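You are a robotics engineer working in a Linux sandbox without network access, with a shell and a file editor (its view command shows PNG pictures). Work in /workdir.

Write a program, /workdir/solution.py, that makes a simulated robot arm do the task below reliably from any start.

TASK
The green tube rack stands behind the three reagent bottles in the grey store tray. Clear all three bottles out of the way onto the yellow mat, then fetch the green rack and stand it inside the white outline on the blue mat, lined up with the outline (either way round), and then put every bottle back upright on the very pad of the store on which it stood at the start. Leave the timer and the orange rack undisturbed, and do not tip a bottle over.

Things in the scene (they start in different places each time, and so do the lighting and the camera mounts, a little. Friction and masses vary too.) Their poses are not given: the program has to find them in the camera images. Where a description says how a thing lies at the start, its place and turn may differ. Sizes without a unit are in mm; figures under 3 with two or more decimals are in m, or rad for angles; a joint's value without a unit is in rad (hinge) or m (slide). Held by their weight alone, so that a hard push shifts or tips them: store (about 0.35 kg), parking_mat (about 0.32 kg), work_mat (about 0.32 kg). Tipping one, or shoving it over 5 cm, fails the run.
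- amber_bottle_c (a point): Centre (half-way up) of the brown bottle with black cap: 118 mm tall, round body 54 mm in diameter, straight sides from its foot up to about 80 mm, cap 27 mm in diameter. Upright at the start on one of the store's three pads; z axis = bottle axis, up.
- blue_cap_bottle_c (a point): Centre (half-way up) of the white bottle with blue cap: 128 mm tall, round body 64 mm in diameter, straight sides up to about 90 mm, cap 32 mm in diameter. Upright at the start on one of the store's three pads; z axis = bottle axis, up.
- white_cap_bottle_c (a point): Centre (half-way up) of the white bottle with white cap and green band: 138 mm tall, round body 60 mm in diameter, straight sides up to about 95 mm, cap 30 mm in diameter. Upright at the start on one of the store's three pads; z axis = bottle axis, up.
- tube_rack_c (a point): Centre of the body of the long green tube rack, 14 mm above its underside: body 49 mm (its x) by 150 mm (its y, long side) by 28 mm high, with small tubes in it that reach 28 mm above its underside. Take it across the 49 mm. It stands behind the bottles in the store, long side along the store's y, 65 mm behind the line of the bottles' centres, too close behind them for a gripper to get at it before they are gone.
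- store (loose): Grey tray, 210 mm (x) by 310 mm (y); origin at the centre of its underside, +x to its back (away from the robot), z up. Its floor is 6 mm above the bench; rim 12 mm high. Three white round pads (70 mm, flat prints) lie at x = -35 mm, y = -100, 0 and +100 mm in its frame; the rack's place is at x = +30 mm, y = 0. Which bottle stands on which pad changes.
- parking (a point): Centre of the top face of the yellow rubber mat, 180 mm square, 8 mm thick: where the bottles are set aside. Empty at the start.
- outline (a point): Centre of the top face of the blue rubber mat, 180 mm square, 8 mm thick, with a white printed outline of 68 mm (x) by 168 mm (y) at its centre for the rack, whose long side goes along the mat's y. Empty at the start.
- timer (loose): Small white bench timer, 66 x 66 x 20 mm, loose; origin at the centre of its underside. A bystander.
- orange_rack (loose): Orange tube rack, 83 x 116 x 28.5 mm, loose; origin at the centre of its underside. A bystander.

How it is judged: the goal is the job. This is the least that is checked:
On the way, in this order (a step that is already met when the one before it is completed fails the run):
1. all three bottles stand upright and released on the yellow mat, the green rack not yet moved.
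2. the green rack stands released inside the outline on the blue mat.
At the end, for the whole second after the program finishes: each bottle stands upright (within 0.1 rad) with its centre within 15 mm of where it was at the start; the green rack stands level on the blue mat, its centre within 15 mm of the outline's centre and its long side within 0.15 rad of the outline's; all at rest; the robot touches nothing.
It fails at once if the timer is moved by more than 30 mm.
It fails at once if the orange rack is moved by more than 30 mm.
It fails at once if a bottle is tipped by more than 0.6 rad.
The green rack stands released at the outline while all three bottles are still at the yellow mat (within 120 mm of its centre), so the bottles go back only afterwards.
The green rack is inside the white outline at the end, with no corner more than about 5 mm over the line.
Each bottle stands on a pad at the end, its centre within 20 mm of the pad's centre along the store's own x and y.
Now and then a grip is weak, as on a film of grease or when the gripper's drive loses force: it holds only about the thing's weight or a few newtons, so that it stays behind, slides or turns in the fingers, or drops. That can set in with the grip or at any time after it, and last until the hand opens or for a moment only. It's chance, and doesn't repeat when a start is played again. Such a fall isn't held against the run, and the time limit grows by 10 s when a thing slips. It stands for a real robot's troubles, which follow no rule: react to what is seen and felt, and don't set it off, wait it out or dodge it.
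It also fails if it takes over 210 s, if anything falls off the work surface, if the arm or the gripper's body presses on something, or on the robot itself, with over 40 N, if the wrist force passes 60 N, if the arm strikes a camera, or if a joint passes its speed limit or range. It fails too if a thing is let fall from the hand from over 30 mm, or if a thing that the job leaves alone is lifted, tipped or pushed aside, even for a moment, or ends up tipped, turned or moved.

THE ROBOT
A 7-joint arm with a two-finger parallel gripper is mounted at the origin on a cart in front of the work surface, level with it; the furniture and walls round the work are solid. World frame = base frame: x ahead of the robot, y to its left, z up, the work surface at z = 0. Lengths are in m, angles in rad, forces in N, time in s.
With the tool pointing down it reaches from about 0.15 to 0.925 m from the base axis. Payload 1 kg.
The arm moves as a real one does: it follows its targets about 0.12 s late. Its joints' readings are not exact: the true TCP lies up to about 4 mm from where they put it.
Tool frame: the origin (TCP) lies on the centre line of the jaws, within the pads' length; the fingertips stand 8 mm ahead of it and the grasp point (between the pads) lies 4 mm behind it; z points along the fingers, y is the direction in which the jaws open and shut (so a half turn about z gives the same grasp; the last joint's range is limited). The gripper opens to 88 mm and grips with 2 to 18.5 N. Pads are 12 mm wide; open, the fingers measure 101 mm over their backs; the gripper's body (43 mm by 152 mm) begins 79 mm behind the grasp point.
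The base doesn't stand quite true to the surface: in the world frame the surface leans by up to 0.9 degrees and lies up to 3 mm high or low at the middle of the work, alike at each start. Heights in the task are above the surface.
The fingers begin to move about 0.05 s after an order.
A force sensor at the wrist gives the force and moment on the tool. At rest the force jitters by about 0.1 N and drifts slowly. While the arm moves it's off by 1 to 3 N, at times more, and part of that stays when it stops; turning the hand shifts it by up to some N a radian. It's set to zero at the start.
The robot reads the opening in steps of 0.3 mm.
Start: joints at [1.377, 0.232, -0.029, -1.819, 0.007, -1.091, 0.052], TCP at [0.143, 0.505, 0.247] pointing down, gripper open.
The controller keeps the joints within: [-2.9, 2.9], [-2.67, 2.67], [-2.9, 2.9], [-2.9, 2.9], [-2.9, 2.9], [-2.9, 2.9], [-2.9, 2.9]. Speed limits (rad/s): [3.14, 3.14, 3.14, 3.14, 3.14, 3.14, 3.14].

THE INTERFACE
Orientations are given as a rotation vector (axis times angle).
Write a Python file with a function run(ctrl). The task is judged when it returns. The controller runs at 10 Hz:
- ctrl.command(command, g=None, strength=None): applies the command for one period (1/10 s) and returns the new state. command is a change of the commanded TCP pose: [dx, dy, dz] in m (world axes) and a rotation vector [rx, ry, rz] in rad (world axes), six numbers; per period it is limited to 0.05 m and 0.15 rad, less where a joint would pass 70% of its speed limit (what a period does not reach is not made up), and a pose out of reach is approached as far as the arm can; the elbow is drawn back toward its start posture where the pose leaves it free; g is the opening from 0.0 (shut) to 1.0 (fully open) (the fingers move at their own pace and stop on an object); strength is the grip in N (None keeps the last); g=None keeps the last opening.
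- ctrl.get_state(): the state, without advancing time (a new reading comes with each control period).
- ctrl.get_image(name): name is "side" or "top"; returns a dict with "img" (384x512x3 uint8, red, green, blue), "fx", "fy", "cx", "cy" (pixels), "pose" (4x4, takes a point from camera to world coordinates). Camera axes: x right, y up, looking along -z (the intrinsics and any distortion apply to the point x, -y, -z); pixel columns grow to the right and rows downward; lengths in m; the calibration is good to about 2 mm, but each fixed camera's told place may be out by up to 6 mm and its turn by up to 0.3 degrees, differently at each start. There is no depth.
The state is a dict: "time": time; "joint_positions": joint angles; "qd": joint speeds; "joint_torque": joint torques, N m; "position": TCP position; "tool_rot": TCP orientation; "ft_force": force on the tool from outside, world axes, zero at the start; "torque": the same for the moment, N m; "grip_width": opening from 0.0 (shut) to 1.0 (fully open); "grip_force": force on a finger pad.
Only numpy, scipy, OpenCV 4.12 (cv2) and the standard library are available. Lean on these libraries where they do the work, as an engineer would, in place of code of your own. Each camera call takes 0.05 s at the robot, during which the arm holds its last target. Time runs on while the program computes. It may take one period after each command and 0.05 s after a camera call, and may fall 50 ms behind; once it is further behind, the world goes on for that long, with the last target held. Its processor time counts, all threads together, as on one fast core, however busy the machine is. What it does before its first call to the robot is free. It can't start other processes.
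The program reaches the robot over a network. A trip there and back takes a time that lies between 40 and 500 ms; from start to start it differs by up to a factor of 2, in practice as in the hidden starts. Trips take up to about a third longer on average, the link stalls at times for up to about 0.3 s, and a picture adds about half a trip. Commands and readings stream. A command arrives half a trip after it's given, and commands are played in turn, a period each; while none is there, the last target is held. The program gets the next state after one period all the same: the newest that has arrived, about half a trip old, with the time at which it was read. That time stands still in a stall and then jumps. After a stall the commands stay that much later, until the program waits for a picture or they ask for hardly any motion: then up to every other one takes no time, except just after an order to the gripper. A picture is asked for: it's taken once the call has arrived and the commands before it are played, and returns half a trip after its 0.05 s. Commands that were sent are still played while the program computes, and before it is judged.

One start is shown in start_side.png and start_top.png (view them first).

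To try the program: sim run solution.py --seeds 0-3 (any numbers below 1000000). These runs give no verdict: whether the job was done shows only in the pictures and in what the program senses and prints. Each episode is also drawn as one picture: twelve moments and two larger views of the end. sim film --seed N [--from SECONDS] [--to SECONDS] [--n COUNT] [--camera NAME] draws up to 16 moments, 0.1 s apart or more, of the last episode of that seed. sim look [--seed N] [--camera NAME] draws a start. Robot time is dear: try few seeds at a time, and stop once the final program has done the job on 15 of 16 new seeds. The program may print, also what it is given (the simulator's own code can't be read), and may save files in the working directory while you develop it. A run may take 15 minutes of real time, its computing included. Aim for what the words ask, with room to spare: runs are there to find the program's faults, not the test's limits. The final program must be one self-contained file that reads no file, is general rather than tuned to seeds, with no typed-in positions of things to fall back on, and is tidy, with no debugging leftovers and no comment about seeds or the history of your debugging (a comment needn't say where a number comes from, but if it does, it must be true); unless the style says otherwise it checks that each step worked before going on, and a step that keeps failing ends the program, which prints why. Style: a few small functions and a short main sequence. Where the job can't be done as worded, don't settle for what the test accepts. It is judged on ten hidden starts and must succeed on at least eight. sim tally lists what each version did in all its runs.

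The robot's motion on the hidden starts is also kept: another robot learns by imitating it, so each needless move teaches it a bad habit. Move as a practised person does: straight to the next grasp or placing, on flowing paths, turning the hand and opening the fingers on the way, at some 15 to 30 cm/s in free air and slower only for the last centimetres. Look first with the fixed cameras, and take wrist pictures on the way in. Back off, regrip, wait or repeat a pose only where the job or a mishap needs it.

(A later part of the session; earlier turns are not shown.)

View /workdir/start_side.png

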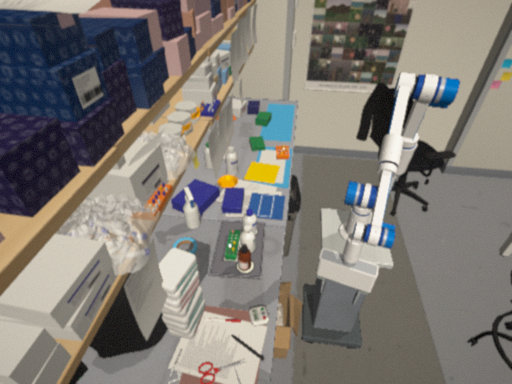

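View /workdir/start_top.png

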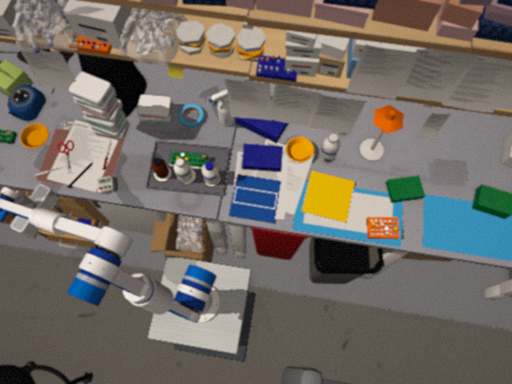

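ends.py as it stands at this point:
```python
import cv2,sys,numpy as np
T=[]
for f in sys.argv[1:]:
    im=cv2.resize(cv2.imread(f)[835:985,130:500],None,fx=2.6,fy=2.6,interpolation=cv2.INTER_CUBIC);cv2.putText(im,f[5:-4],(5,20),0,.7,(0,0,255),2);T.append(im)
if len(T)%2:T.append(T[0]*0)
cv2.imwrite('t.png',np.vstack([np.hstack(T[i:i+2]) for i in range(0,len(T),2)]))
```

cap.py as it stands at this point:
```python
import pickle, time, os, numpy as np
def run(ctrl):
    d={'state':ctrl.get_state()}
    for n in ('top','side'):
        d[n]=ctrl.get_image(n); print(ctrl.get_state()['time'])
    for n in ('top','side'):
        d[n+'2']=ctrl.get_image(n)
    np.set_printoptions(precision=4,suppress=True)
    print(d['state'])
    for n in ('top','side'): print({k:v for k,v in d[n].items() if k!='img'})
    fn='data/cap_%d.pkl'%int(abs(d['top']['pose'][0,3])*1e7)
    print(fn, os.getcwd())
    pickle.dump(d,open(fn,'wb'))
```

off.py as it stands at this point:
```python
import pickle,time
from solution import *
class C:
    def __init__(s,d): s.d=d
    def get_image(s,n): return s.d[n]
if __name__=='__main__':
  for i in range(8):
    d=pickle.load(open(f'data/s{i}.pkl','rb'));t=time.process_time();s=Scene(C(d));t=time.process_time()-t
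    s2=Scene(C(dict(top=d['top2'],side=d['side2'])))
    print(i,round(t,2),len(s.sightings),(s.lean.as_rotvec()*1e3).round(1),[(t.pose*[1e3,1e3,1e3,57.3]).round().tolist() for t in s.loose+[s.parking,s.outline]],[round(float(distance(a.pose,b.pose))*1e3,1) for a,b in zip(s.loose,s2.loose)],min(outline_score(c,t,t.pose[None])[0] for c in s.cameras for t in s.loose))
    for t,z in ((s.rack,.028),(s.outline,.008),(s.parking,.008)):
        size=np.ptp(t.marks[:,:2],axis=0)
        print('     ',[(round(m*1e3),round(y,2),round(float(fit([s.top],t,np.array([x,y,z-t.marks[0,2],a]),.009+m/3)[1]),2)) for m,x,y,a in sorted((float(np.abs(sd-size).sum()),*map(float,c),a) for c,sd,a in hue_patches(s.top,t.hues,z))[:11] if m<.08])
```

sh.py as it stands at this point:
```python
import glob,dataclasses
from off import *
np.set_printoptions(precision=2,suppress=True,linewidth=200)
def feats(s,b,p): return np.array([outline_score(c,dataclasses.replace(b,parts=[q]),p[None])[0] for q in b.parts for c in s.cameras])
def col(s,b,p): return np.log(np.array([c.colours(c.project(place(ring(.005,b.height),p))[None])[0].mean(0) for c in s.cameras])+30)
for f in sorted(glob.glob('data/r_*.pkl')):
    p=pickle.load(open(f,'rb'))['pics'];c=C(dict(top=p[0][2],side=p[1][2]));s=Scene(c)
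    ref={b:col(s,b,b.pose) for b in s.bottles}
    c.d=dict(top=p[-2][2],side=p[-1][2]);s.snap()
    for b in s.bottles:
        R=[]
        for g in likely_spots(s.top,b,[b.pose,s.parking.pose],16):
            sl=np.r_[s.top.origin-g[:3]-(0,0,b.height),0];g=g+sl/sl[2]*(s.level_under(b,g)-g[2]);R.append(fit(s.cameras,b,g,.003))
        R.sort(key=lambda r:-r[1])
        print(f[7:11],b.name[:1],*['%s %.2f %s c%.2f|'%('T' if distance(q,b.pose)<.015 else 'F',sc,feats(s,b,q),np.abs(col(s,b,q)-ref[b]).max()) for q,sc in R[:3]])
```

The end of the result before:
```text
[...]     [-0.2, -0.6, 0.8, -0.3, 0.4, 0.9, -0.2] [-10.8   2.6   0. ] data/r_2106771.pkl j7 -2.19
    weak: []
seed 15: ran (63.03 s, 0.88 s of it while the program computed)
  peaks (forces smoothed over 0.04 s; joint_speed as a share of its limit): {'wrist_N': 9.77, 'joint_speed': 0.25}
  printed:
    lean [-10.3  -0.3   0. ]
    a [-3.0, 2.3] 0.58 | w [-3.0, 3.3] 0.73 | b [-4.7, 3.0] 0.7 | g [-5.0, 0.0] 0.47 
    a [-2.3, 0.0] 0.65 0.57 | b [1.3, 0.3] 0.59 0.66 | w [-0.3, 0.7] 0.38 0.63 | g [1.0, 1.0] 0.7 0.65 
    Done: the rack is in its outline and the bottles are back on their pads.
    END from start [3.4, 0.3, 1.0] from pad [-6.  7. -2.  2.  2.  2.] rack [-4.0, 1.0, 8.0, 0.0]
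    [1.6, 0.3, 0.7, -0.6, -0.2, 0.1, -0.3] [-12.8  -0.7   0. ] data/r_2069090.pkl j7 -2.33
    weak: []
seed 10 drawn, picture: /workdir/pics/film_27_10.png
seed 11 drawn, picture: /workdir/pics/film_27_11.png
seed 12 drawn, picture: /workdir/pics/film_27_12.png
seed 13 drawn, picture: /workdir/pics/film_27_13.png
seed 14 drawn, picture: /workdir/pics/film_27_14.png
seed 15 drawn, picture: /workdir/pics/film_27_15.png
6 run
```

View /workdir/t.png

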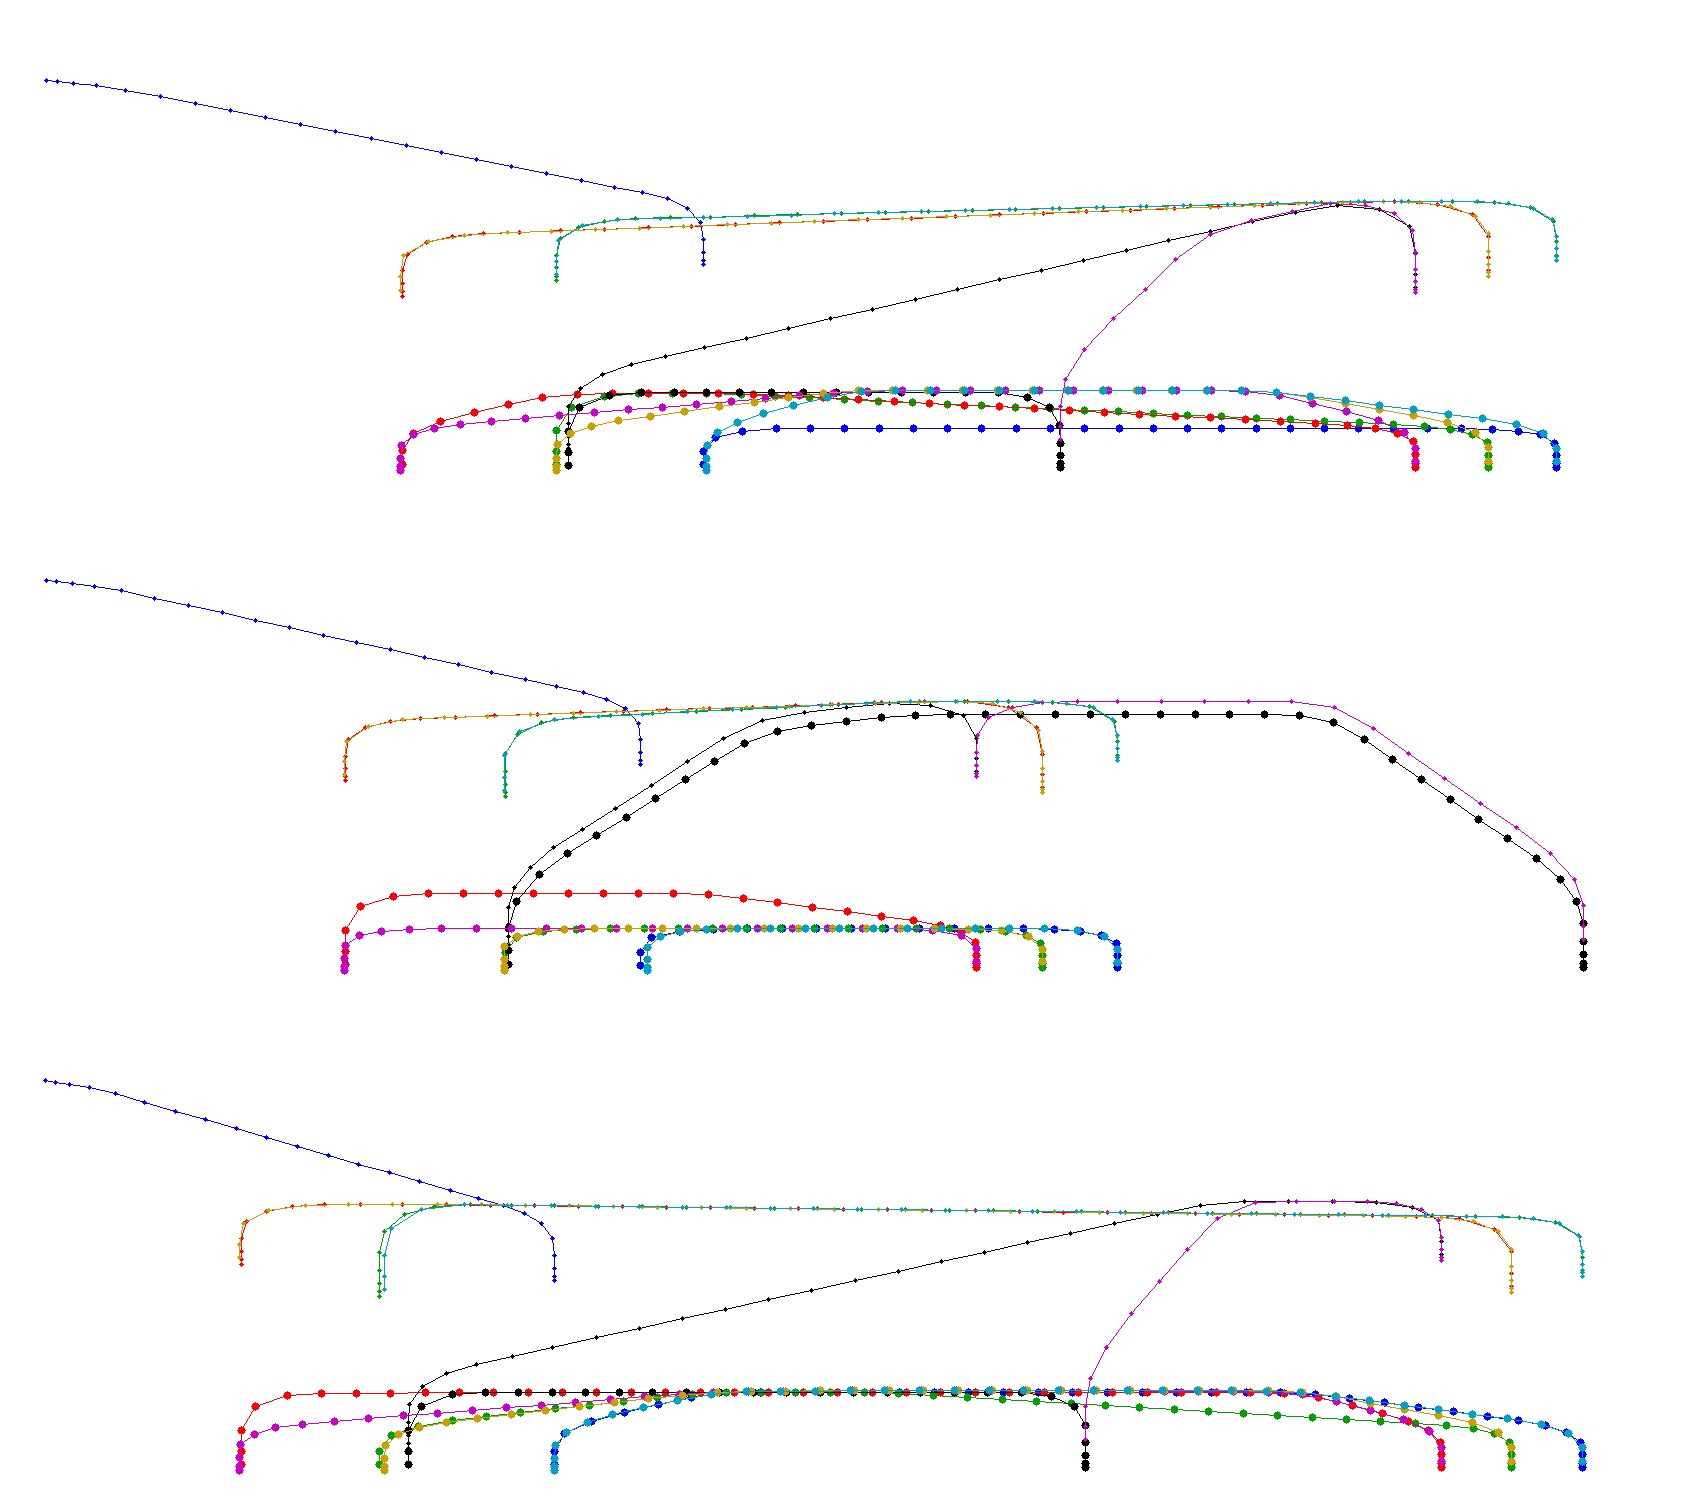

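```bash
cd /workdir; cat solution.py > look.py; cat >> look.py <<'E'
def run(ctrl):
    s=Scene(ctrl)
    print('>>',len(s.sightings),(s.lean.as_rotvec()[:2]*1e3).round(),''.join(b.name[0] for b in s.bottles),((relative(np.array([b.pose[:3] for b in s.bottles]),s.store)-PADS[:,:2])*1e3).round().ravel(),np.array([np.mean([outline_score(c,t,t.pose[None])[0] for c in s.cameras]) for t in s.loose+[s.parking,s.outline]]).round(2),[(p[[0,1,3]]*[1e3,1e3,57.3]).round().astype(int).tolist() for p in (s.store,s.parking.pose,s.outline.pose)])
E
sim run look.py --seeds 100-129 | grep -v -e peaks -e printed -e ': ran'
cat solution.py wrap.py > f1.py; echo "FAULTS={1:(-0.03,.42,2),6:(0.17,.42,2),8:(7,.42,3)}" >> f1.py; sim run f1.py --seeds 8,13
```

```text
    >> 12 [-12.   0.] bwa [-6.  2. -2.  3.  3.  2.] [0.52 0.58 0.62 0.57 0.81 0.68] [[535, 249, -2], [427, -150, 5], [486, -456, -1]]
    >> 12 [-12.  -0.] bwa [-2.  5. -0.  3.  0.  2.] [0.65 0.59 0.66 0.61 0.84 0.7 ] [[509, 226, -1], [446, -409, 4], [431, -174, 5]]
    >> 12 [-12.  -2.] bwa [-2.  1. -1.  2. -0.  1.] [0.6  0.57 0.6  0.55 0.83 0.66] [[461, 219, 8], [434, -445, 4], [428, -145, 1]]
    >> 12 [-9. -2.] wba [ -2.   2.  -6.  -8. -17.  -2.] [0.66 0.65 0.6  0.62 0.79 0.67] [[483, 202, 14], [418, -122, -4], [433, -480, -6]]
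    >> 12 [-19.  -1.] wab [ -2.   2. -10. -11.  -9.  -9.] [0.53 0.61 0.57 0.62 0.82 0.7 ] [[476, 240, 4], [456, -447, -2], [423, -226, 4]]
    >> 12 [-8. -0.] abw [-3.  1. -0.  2. -6. -9.] [0.58 0.64 0.62 0.63 0.82 0.7 ] [[492, 244, -3], [434, -167, -2], [434, -427, -2]]
    >> 12 [-14.   6.] baw [-4. -3. -1. -4. -1. -4.] [0.51 0.62 0.49 0.46 0.74 0.66] [[514, 157, -1], [423, -186, -5], [427, -416, 6]]
    >> 12 [-17.   1.] awb [-2. -1. -2. -0. -2. -2.] [0.54 0.6  0.65 0.61 0.81 0.68] [[502, 190, 5], [470, -362, 3], [441, -141, -3]]
    >> 12 [-10.   3.] wab [-11.  11.  -2.  -3.  -5.  -4.] [0.55 0.6  0.57 0.56 0.81 0.69] [[545, 218, -2], [428, -178, -2], [485, -457, 1]]
    >> 12 [-12.  -1.] wba [-2.  2.  0.  0. -0.  0.] [0.67 0.64 0.59 0.58 0.82 0.71] [[486, 269, 9], [430, -161, 6], [453, -466, 3]]
    >> 11 [-13.  -0.] bwa [-10.  -2.  -2. -11.  -5. -24.] [0.52 0.61 0.48 0.34 0.8  0.65] [[510, 251, 2], [435, -186, -2], [469, -405, 3]]
    >> 12 [-15.   7.] baw [-17.   4.  -5.  -5. -12.  -8.] [0.4  0.64 0.58 0.52 0.78 0.67] [[498, 202, -8], [453, -489, 6], [435, -170, -4]]
    >> 12 [-12.   3.] wba [-4. -1. -2. -0. -1. -1.] [0.62 0.63 0.55 0.55 0.82 0.68] [[530, 196, 1], [450, -452, -4], [426, -146, 0]]
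    >> 12 [-8.  1.] baw [-4.  1. -3. -2. -6. -1.] [0.55 0.57 0.6  0.63 0.83 0.69] [[494, 230, -5], [471, -416, -4], [432, -154, 0]]
    >> 12 [-13.  -1.] abw [-18.   9.  -2.  -3.   1.   1.] [0.61 0.65 0.6  0.62 0.81 0.66] [[487, 210, 12], [433, -144, -4], [424, -375, -5]]
    >> 12 [-14.  -1.] awb [-1. -0. -1.  1. -1.  0.] [0.55 0.58 0.64 0.6  0.83 0.67] [[502, 198, 6], [429, -389, 5], [427, -132, -7]]
    >> 11 [-12.   0.] bwa [ -8.  -6.  -0. -12.  -6. -15.] [0.64 0.6  0.61 0.44 0.8  0.65] [[500, 240, 11], [482, -482, 6], [433, -119, 6]]
    >> 12 [-12.   5.] wba [-3. -5. -3. -1. -0. -4.] [0.5  0.59 0.56 0.46 0.78 0.64] [[529, 256, 2], [474, -485, -6], [417, -126, -6]]
    >> 12 [-11.   3.] bwa [-9.  8. -1.  1.  0. -2.] [0.64 0.61 0.62 0.59 0.8  0.68] [[490, 207, 3], [425, -119, 2], [459, -422, -5]]
    >> 12 [-3. -0.] abw [-2.  0. -3. -1. -2. -1.] [0.6  0.61 0.58 0.54 0.84 0.7 ] [[530, 219, -6], [423, -98, 3], [470, -390, 4]]
    >> 12 [-18.  -0.] awb [-1.  1. -0.  2. -2.  4.] [0.59 0.61 0.66 0.63 0.81 0.68] [[526, 199, 8], [428, -142, 5], [476, -385, 4]]
    >> 12 [-14.   1.] wab [-12.   7.  -3.  -3.  -4.  -2.] [0.5  0.61 0.54 0.53 0.8  0.63] [[545, 246, 0], [469, -349, 0], [426, -130, -6]]
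    >> 12 [-13.   1.] wba [-4. -1. -2. -0. -0. -0.] [0.62 0.6  0.57 0.54 0.76 0.64] [[520, 186, 2], [425, -129, -6], [498, -466, -1]]
    >> 12 [-7.  3.] baw [-5. -2. -2. -3. -6. -6.] [0.47 0.61 0.58 0.53 0.82 0.66] [[509, 173, -8], [470, -402, 6], [421, -171, -1]]
    >> 12 [-12.   1.] abw [ -2.  -1.  -2.  -4. -14.  -4.] [0.58 0.63 0.61 0.59 0.82 0.68] [[535, 249, 4], [424, -169, -2], [422, -409, 1]]
    >> 12 [-11.  -1.] wab [-15.  18.  -9.  10.  -0.   1.] [0.49 0.59 0.58 0.64 0.81 0.66] [[491, 184, -1], [464, -441, -4], [427, -178, -5]]
    >> 12 [-14.   4.] baw [-2. -4. -2. -3. -2. -6.] [0.53 0.58 0.59 0.61 0.79 0.68] [[467, 224, 1], [431, -175, -1], [452, -406, 6]]
    >> 12 [-12.   0.] wab [-14.  16.   1.   3.  -2.   1.] [0.58 0.57 0.56 0.57 0.79 0.67] [[523, 218, 8], [436, -251, 3], [460, -495, 1]]
    >> 12 [-9. -2.] wab [ -0.   1.   0. -14.  -1.  -1.] [0.53 0.62 0.62 0.59 0.73 0.68] [[511, 154, 13], [436, -141, -6], [457, -395, -6]]
    >> 12 [-11.  -2.] wba [-3.  3. -0. -0. -8. -9.] [0.58 0.58 0.55 0.54 0.79 0.69] [[512, 204, 8], [488, -462, 5], [435, -223, 0]]
30 run
seed 8: ran (47.28 s, 0.83 s of it while the program computed)
  peaks (forces smoothed over 0.04 s; joint_speed as a share of its limit): {'wrist_N': 15.92, 'joint_speed': 0.26}
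  printed:
    lean [-14.8  -0.9   0. ]
    6.0 s, amber bottle: it slipped out of the fingers
    a [0.0, 0.0] 0.04 NO| a [0.0, 0.0] -0.08 NO|   search amber bottle [453.2, -27.6, 0.0, 0.0]
    a [0.0, 0.0] 0.69 0.68 | b [-0.3, 1.0] 0.57 0.62 | w [0.0, 0.0] 0.67 0.56 | g [0.0, -0.3] 0.6 0.63 
    a [-4.7, -0.7] 0.66 | w [-3.3, 1.7] 0.75 | b [-5.3, 0.7] 0.67 | g [-1.7, 1.7] 0.45 
    43.0 s, blue-capped bottle: it slipped out of the fingers
    b [0.0, 0.0] 0.02 NO| b [0.0, 0.0] 0.23 NO| Stopped: cannot find the blue-capped bottle standing anywhere.
    END from start [319.8, 371.0, 431.1] from pad [ -59. -315. -113. -352.  -36. -429.] rack [-1.7, 1.7, 8.0, 0.6]
    [-0.1, -0.7, 0.5, -0.7] [-13.5  -1.2   0. ] data/r_2117125.pkl j7 -2.36
    weak: []
seed 13: ran (10.97 s, 0.68 s of it while the program computed)
  peaks (forces smoothed over 0.04 s; joint_speed as a share of its limit): {'wrist_N': 2.2, 'joint_speed': 0.26}
  printed:
    lean [-9.8  1.1  0. ]
    5.7 s, white-capped bottle: it slipped out of the fingers
    w [0.0, 0.0] 0.0 NO| w [0.0, 0.0] 0.03 NO| Stopped: cannot find the white-capped bottle standing anywhere.
    END from start [0.0, 0.0, 0.0] from pad [ -5.   2.  -1.   1. -10.  -3.] rack [66.2, 611.7, 6.0, -13.4]
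    [] None data/r_1867334.pkl j7 -1.92
    weak: []
seed 8 drawn, picture: /workdir/pics/film_59_8.png
seed 13 drawn, picture: /workdir/pics/film_59_13.png
2 run
```

```bash
cd /workdir; python3 ends.py pics/film_59_*; cp t.png s.png; for n in 106 110 111 116 117 123 125 108; do sim run cap.py --seeds $n >/dev/null; mv data/cap_*.pkl data/s$n.pkl; done
cat > ov.py <<'E'
from off import *
import sys
T=[]
for i in sys.argv[1:]:
    s=Scene(C(pickle.load(open(f'data/s{i}.pkl','rb'))));r=[]
    print(i,len(s.sightings),((relative(np.array([b.pose[:3] for b in s.bottles]),s.store)-PADS[:,:2])*1e3).round().ravel(),np.array([[outline_score(c,t,t.pose[None])[0] for c in s.cameras] for t in s.loose]).round(2).ravel(),(s.lean.as_rotvec()[:2]*1e3).round())
    for v in s.cameras:
        u0,v0=v.project(s.rack.pose[:3]+[-.04,0,.05]).astype(int)-[40,40]
        im=cv2.resize(v.image[v0:v0+80,u0:u0+80,::-1].astype(np.uint8),None,fx=6,fy=6,interpolation=cv2.INTER_CUBIC)
        for t in s.loose:
            for pts,_ in t.parts:
                for q in (v.project(place(silhouette(v,pts,t.pose)[0],t.pose))-[u0,v0]+.5)*6-.5: cv2.circle(im,tuple(q.round().astype(int)),1,(255,0,255),-1)
        r.append(im)
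    T.append(np.hstack(r))
cv2.imwrite('t.png',np.vstack([np.hstack(T[i:i+2]) for i in range(0,8,2)]))
E
python3 ov.py 106 110 111 116 117 123 125 108
```

View /workdir/t.png

View /workdir/s.png

```text
106 12 [-4. -3. -1. -4. -1. -4.] [0.53 0.49 0.66 0.59 0.47 0.51 0.4  0.52] [-14.   6.]
110 11 [-10.  -2.  -2. -11.  -5. -24.] [0.37 0.66 0.62 0.6  0.59 0.38 0.22 0.45] [-13.  -0.]
111 12 [-17.   4.  -5.  -5. -12.  -8.] [0.45 0.35 0.66 0.62 0.55 0.6  0.5  0.53] [-15.   7.]
116 11 [ -8.  -6.  -0. -12.  -6. -15.] [0.61 0.68 0.62 0.57 0.64 0.58 0.31 0.57] [-12.   0.]
117 12 [-3. -5. -3. -1. -0. -4.] [0.58 0.41 0.64 0.54 0.61 0.51 0.42 0.5 ] [-12.   5.]
123 12 [-5. -2. -2. -3. -6. -6.] [0.45 0.48 0.62 0.61 0.59 0.58 0.56 0.51] [-7.  3.]
125 12 [-15.  18.  -9.  10.  -0.   1.] [0.46 0.51 0.55 0.63 0.65 0.52 0.64 0.64] [-11.  -1.]
108 12 [-11.  11.  -2.  -3.  -5.  -4.] [0.5  0.59 0.56 0.65 0.63 0.5  0.51 0.61] [-10.   3.]
```

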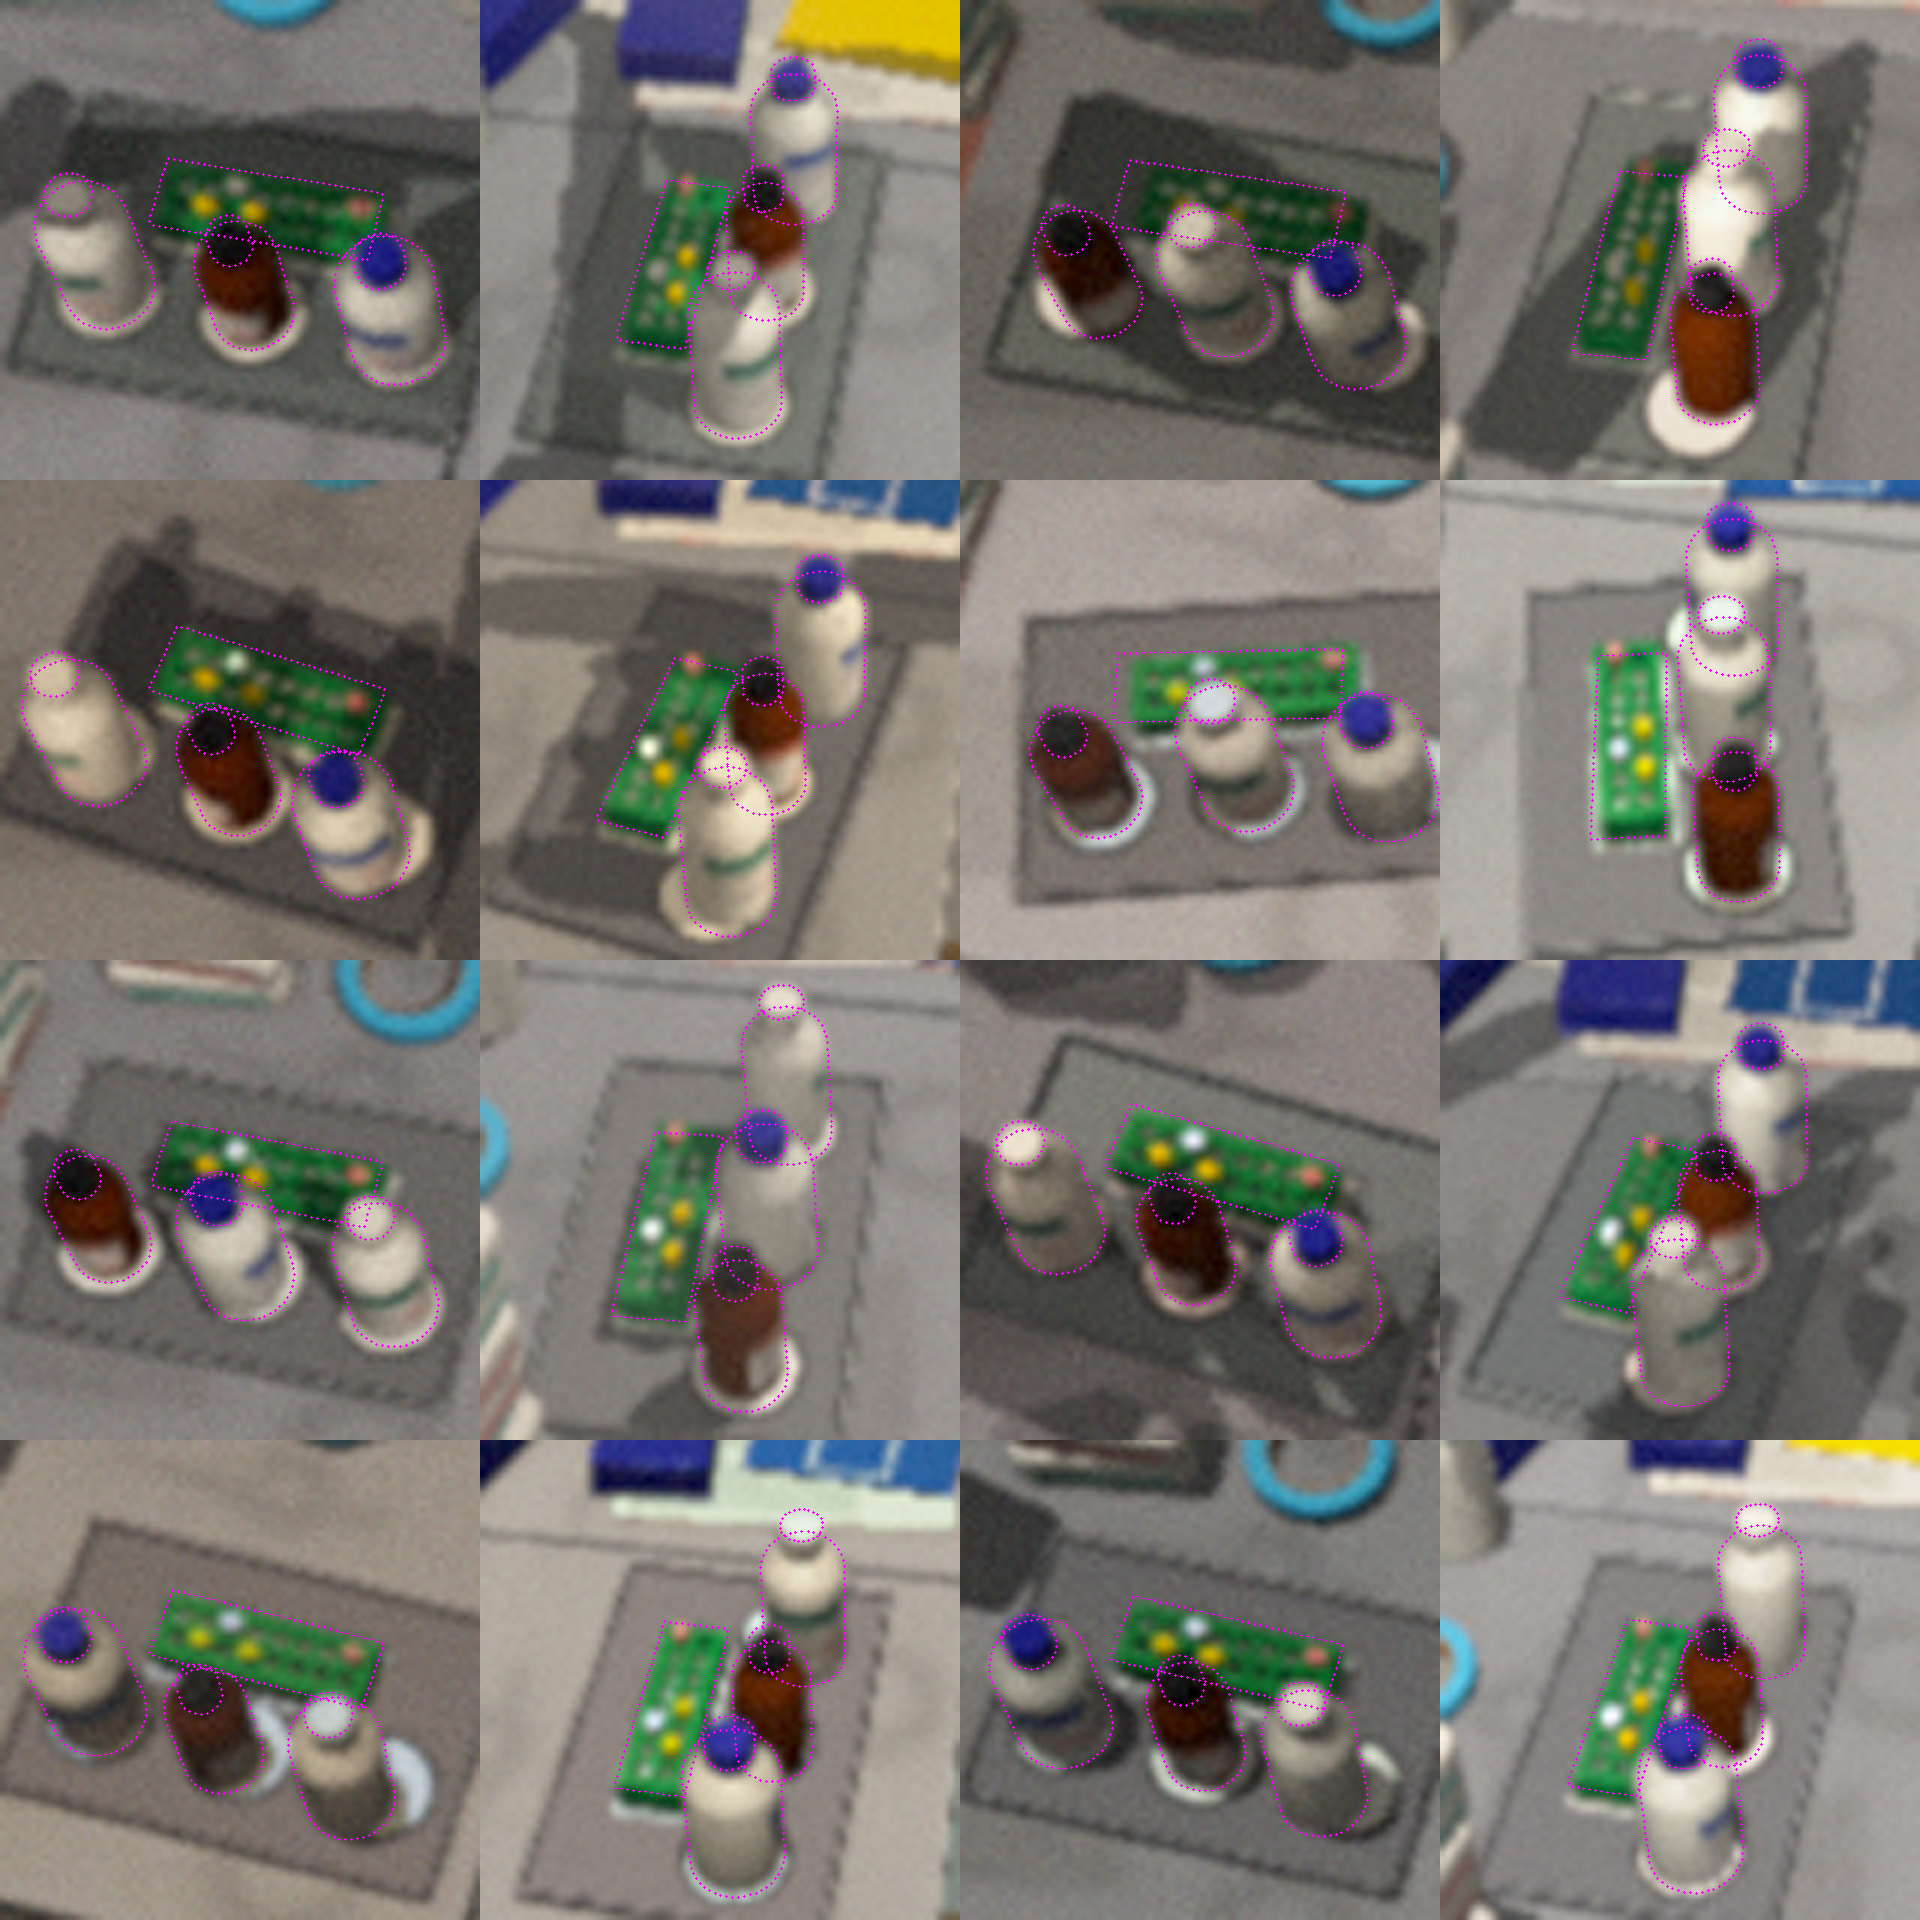

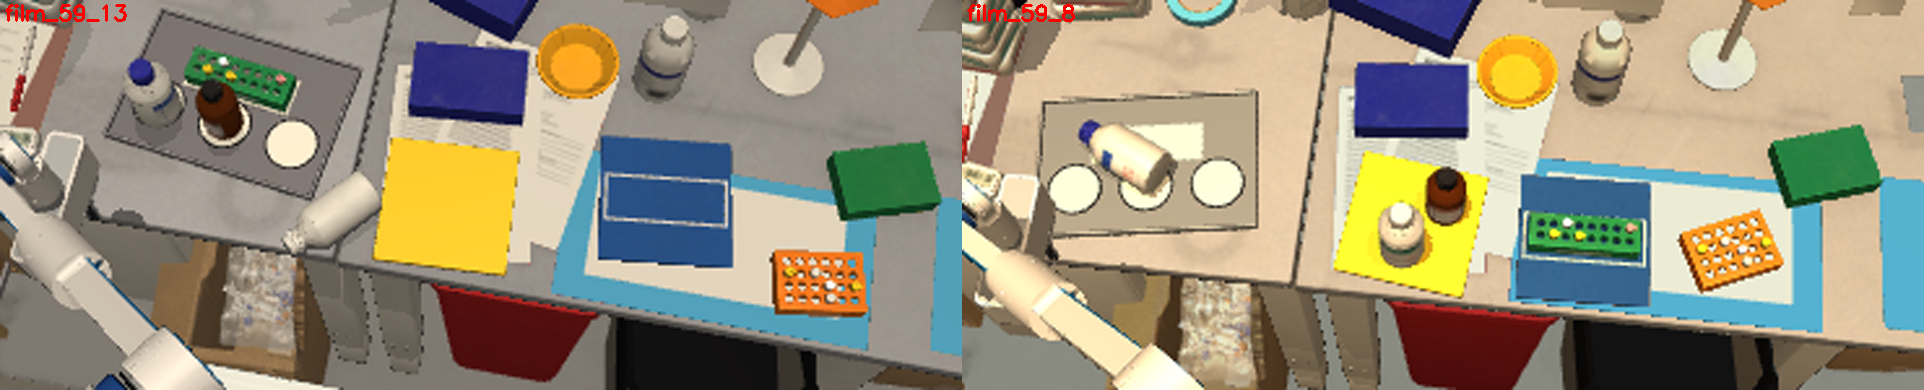

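```bash
cd /workdir; cat > sh.py <<'E'
import glob,solution
from off import *
np.set_printoptions(precision=1,suppress=True,linewidth=220)
S=[]
for f in sorted(glob.glob('data/s*.pkl')):
    s=Scene(C(pickle.load(open(f,'rb'))))
    if len(s.sightings)<12:
        print(f,[(c.name,t.name[:7]) for c,t,_ in s.sightings]);p=fit_by_colour(s.top,s.rack,.006);print(p*1e3,s.rack.pose*1e3,fit([s.top],s.rack,p,.003),fit([s.top],s.rack,p,.03)[0]*1e3,[(c*1e3,d*1e3,a) for c,d,a in hue_patches(s.top,s.rack.hues,.03) if distance(c,p)<.1][:4])
    s.sightings=[o for o in s.sightings if o[1] is not s.rack];s.adjust();S.append(s)
    for c in s.cameras:c.raw=c.image
for mode in ('lin',10,30,'chroma'):
  for s in S:
    for c in s.cameras:c.image=c.raw if mode=='lin' else 300*c.raw/(c.raw.sum(2,keepdims=True)+30) if mode=='chroma' else (90+mode)*np.log(c.raw+mode)
  for lv in ((.022,.028),(.012,.028),(.006,.028),(0,.028)):
   for w,l in((.044,.145),(.048,.149)):
    t=Thing('r',[(box(w,l,*lv),(-.5,1,-.5))],None)
    F=[[fit([v],t,s.rack.pose,.024) for v in s.cameras] for s in S]
    D=np.array([(f[0][0]-f[1][0])[[0,1,3]] for f in F])*1e3
    O=np.vstack([relative(np.array([b.pose[:3] for b in s.bottles]),f[0][0])-PADS[:,:2]+(.03,0) for f,s in zip(F,S)])*1e3;O=O[np.linalg.norm(O+(1,0),axis=1)<6.5]
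    print(mode,lv,w,'min',np.min([[g[1] for g in f] for f in F],0)*100,'d',D.mean(0),D.std(0),'pad',len(O),O.mean(0),O.std(0))
E
python3 sh.py
```

```text
data/s110.pkl [('top', 'yellow '), ('side', 'yellow '), ('top', 'blue ma'), ('side', 'blue ma'), ('side', 'green r'), ('top', 'blue-ca'), ('side', 'blue-ca'), ('top', 'white-c'), ('side', 'white-c'), ('top', 'amber b'), ('side', 'amber b')]
[538.7 235.7   6.   23.3] [539.7 251.9   6.   34. ] (array([0.5, 0.2, 0. , 0. ]), np.float32(0.31826457)) [538.7 236.    6.   26.7] [(array([538., 237.]), array([148.,  48.]), np.float64(1.5707963267948966)), (array([538., 237.]), array([ 48., 148.]), np.float64(0.0)), (array([538., 237.]), array([148.,  48.]), np.float64(1.5707963267948966)), (array([538., 237.]), array([ 48., 148.]), np.float64(0.0))]
data/s116.pkl [('top', 'yellow '), ('side', 'yellow '), ('top', 'blue ma'), ('side', 'blue ma'), ('side', 'green r'), ('top', 'blue-ca'), ('side', 'blue-ca'), ('top', 'white-c'), ('side', 'white-c'), ('top', 'amber b'), ('side', 'amber b')]
[541.3 238.    6.   73.3] [529.  246.1   6.  198.5] (array([0.5, 0.2, 0. , 0.1]), np.float32(0.34140137)) [533.3 237.    6.  190. ] [(array([516., 291.]), array([40., 52.]), np.float64(1.5707963267948966)), (array([516., 291.]), array([52., 40.]), np.float64(0.0)), (array([540., 211.]), array([96., 52.]), np.float64(1.5707963267948966)), (array([540., 211.]), array([52., 96.]), np.float64(0.0))]
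lin (0.022, 0.028) 0.044 min [32.6 46.2] d [ 0.  -6.   6.9] [ 1.5  5.2 22.1] pad 29 [-2.   1.1] [1.6 1.4]
lin (0.022, 0.028) 0.048 min [31.8 45.3] d [-0.5 -4.1  4.6] [ 1.3  5.2 20.7] pad 29 [-1.3  0.2] [1.5 1.5]
lin (0.012, 0.028) 0.044 min [31.9 46.7] d [0.6 1.3 9.6] [ 1.4  3.8 15.8] pad 29 [-3.5 -0.6] [1.5 1.4]
lin (0.012, 0.028) 0.048 min [29.4 44.3] d [0.4 1.4 4.4] [ 1.2  2.4 13. ] pad 28 [-2.6 -0.9] [1.3 1.4]
lin (0.006, 0.028) 0.044 min [30.8 47.9] d [ 1.   4.  11.9] [ 1.4  2.6 15. ] pad 27 [-4.1 -1.3] [1.4 1.7]
lin (0.006, 0.028) 0.048 min [27.4 43.5] d [ 0.7  4.9 -2.3] [ 1.2  5.3 18.5] pad 27 [-3.4 -1.1] [1.9 1.6]
lin (0, 0.028) 0.044 min [29.3 47.6] d [1.2 6.4 9. ] [ 1.3  2.2 10.6] pad 24 [-4.5 -1.6] [1.5 1.6]
lin (0, 0.028) 0.048 min [26.1 41.6] d [ 0.6  7.6 -6.2] [ 1.3  5.7 13.3] pad 27 [-3.6 -1.4] [1.9 1.7]
10 (0.022, 0.028) 0.044 min [47.5 53.2] d [-0.6 -9.3  6.7] [ 1.7  1.8 27.3] pad 29 [-1.   1.7] [1.9 1.4]
10 (0.022, 0.028) 0.048 min [47.2 51.3] d [-0.7 -7.3  5.8] [ 1.6  2.1 21.2] pad 29 [-0.8  0.9] [1.6 1.6]
10 (0.012, 0.028) 0.044 min [47.6 53.2] d [ 0.4 -1.4 10.2] [ 1.6  1.9 19.7] pad 29 [-2.9 -0.1] [1.7 1.3]
10 (0.012, 0.028) 0.048 min [43.3 47.9] d [0.2 0.3 5. ] [ 1.1  1.9 15.9] pad 28 [-2.2 -0.2] [1.7 1.9]
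10 (0.006, 0.028) 0.044 min [45.6 51.4] d [ 0.7  2.9 10.2] [ 1.3  1.9 18.2] pad 27 [-3.5 -0.9] [1.6 1.8]
10 (0.006, 0.028) 0.048 min [39.8 44.7] d [ 0.5  3.2 -0.4] [ 1.   1.8 15.7] pad 29 [-3.1 -0.7] [1.9 1.8]
10 (0, 0.028) 0.044 min [42.5 48.3] d [ 1.1  6.1 10. ] [ 1.2  2.  15.3] pad 26 [-4.5 -1.2] [1.6 2. ]
10 (0, 0.028) 0.048 min [36.1 39.7] d [ 0.8  6.5 -5. ] [ 1.3  1.8 10.4] pad 28 [-3.6 -1.4] [1.8 1.7]
30 (0.022, 0.028) 0.044 min [43.7 52.3] d [-0.3 -9.1  5.4] [ 1.8  2.1 26.5] pad 29 [-1.3  1.4] [1.6 1.4]
30 (0.022, 0.028) 0.048 min [43.6 51.7] d [-0.6 -6.8  5.8] [ 1.6  2.3 20.4] pad 29 [-0.9  0.6] [1.5 1.5]
30 (0.012, 0.028) 0.044 min [43.8 53.6] d [ 0.5 -1.3 10.8] [ 1.6  2.1 18.8] pad 29 [-3.  -0.2] [1.6 1.4]
30 (0.012, 0.028) 0.048 min [40.  48.4] d [0.3 0.2 6.5] [ 1.1  1.9 15.4] pad 27 [-2.1 -0.3] [1.3 1.8]
30 (0.006, 0.028) 0.044 min [42.1 51.8] d [ 0.7  2.9 11.7] [ 1.3  2.  18.3] pad 27 [-3.5 -0.9] [1.5 1.6]
30 (0.006, 0.028) 0.048 min [36.9 45. ] d [0.6 3.1 1.7] [ 0.9  1.7 13.6] pad 29 [-3.1 -0.7] [1.8 1.6]
30 (0, 0.028) 0.044 min [39.5 49.1] d [1.1 6.1 9.2] [ 1.2  1.9 12.6] pad 26 [-4.4 -1.4] [1.5 1.6]
30 (0, 0.028) 0.048 min [33.6 41.5] d [ 0.9  8.  -3.8] [ 1.3  5.5 12.1] pad 27 [-3.6 -1.3] [1.8 1.6]
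chroma (0.022, 0.028) 0.044 min [48.  54.8] d [-0.6 -9.5 10. ] [ 1.7  1.9 27.9] pad 29 [-1.   1.9] [2.  1.5]
chroma (0.022, 0.028) 0.048 min [47.9 52.3] d [-0.5 -7.3  5.8] [ 1.6  2.2 21.6] pad 29 [-0.8  0.8] [1.7 1.6]
chroma (0.012, 0.028) 0.044 min [48.2 54.3] d [ 0.4 -1.6 10.6] [ 1.6  2.1 20.8] pad 29 [-2.9 -0.1] [1.8 1.5]
chroma (0.012, 0.028) 0.048 min [43.7 48.7] d [0.3 0.1 7.1] [ 1.1  1.9 17.2] pad 27 [-2.1 -0.2] [1.4 1.8]
chroma (0.006, 0.028) 0.044 min [46.1 52.5] d [0.8 2.8 9.8] [ 1.3  1.9 17.5] pad 27 [-3.6 -1. ] [1.6 1.7]
chroma (0.006, 0.028) 0.048 min [40.4 45.5] d [0.7 3.  3.3] [ 1.   1.8 14.3] pad 29 [-3.1 -0.6] [1.9 1.7]
chroma (0, 0.028) 0.044 min [43.1 50.3] d [1.1 5.9 9.6] [ 1.2  2.  12.7] pad 26 [-4.2 -1.2] [1.8 1.7]
chroma (0, 0.028) 0.048 min [37.2 42.1] d [ 0.9  7.9 -5.8] [ 1.2  5.7 12.7] pad 28 [-3.7 -1.1] [1.7 2. ]
```

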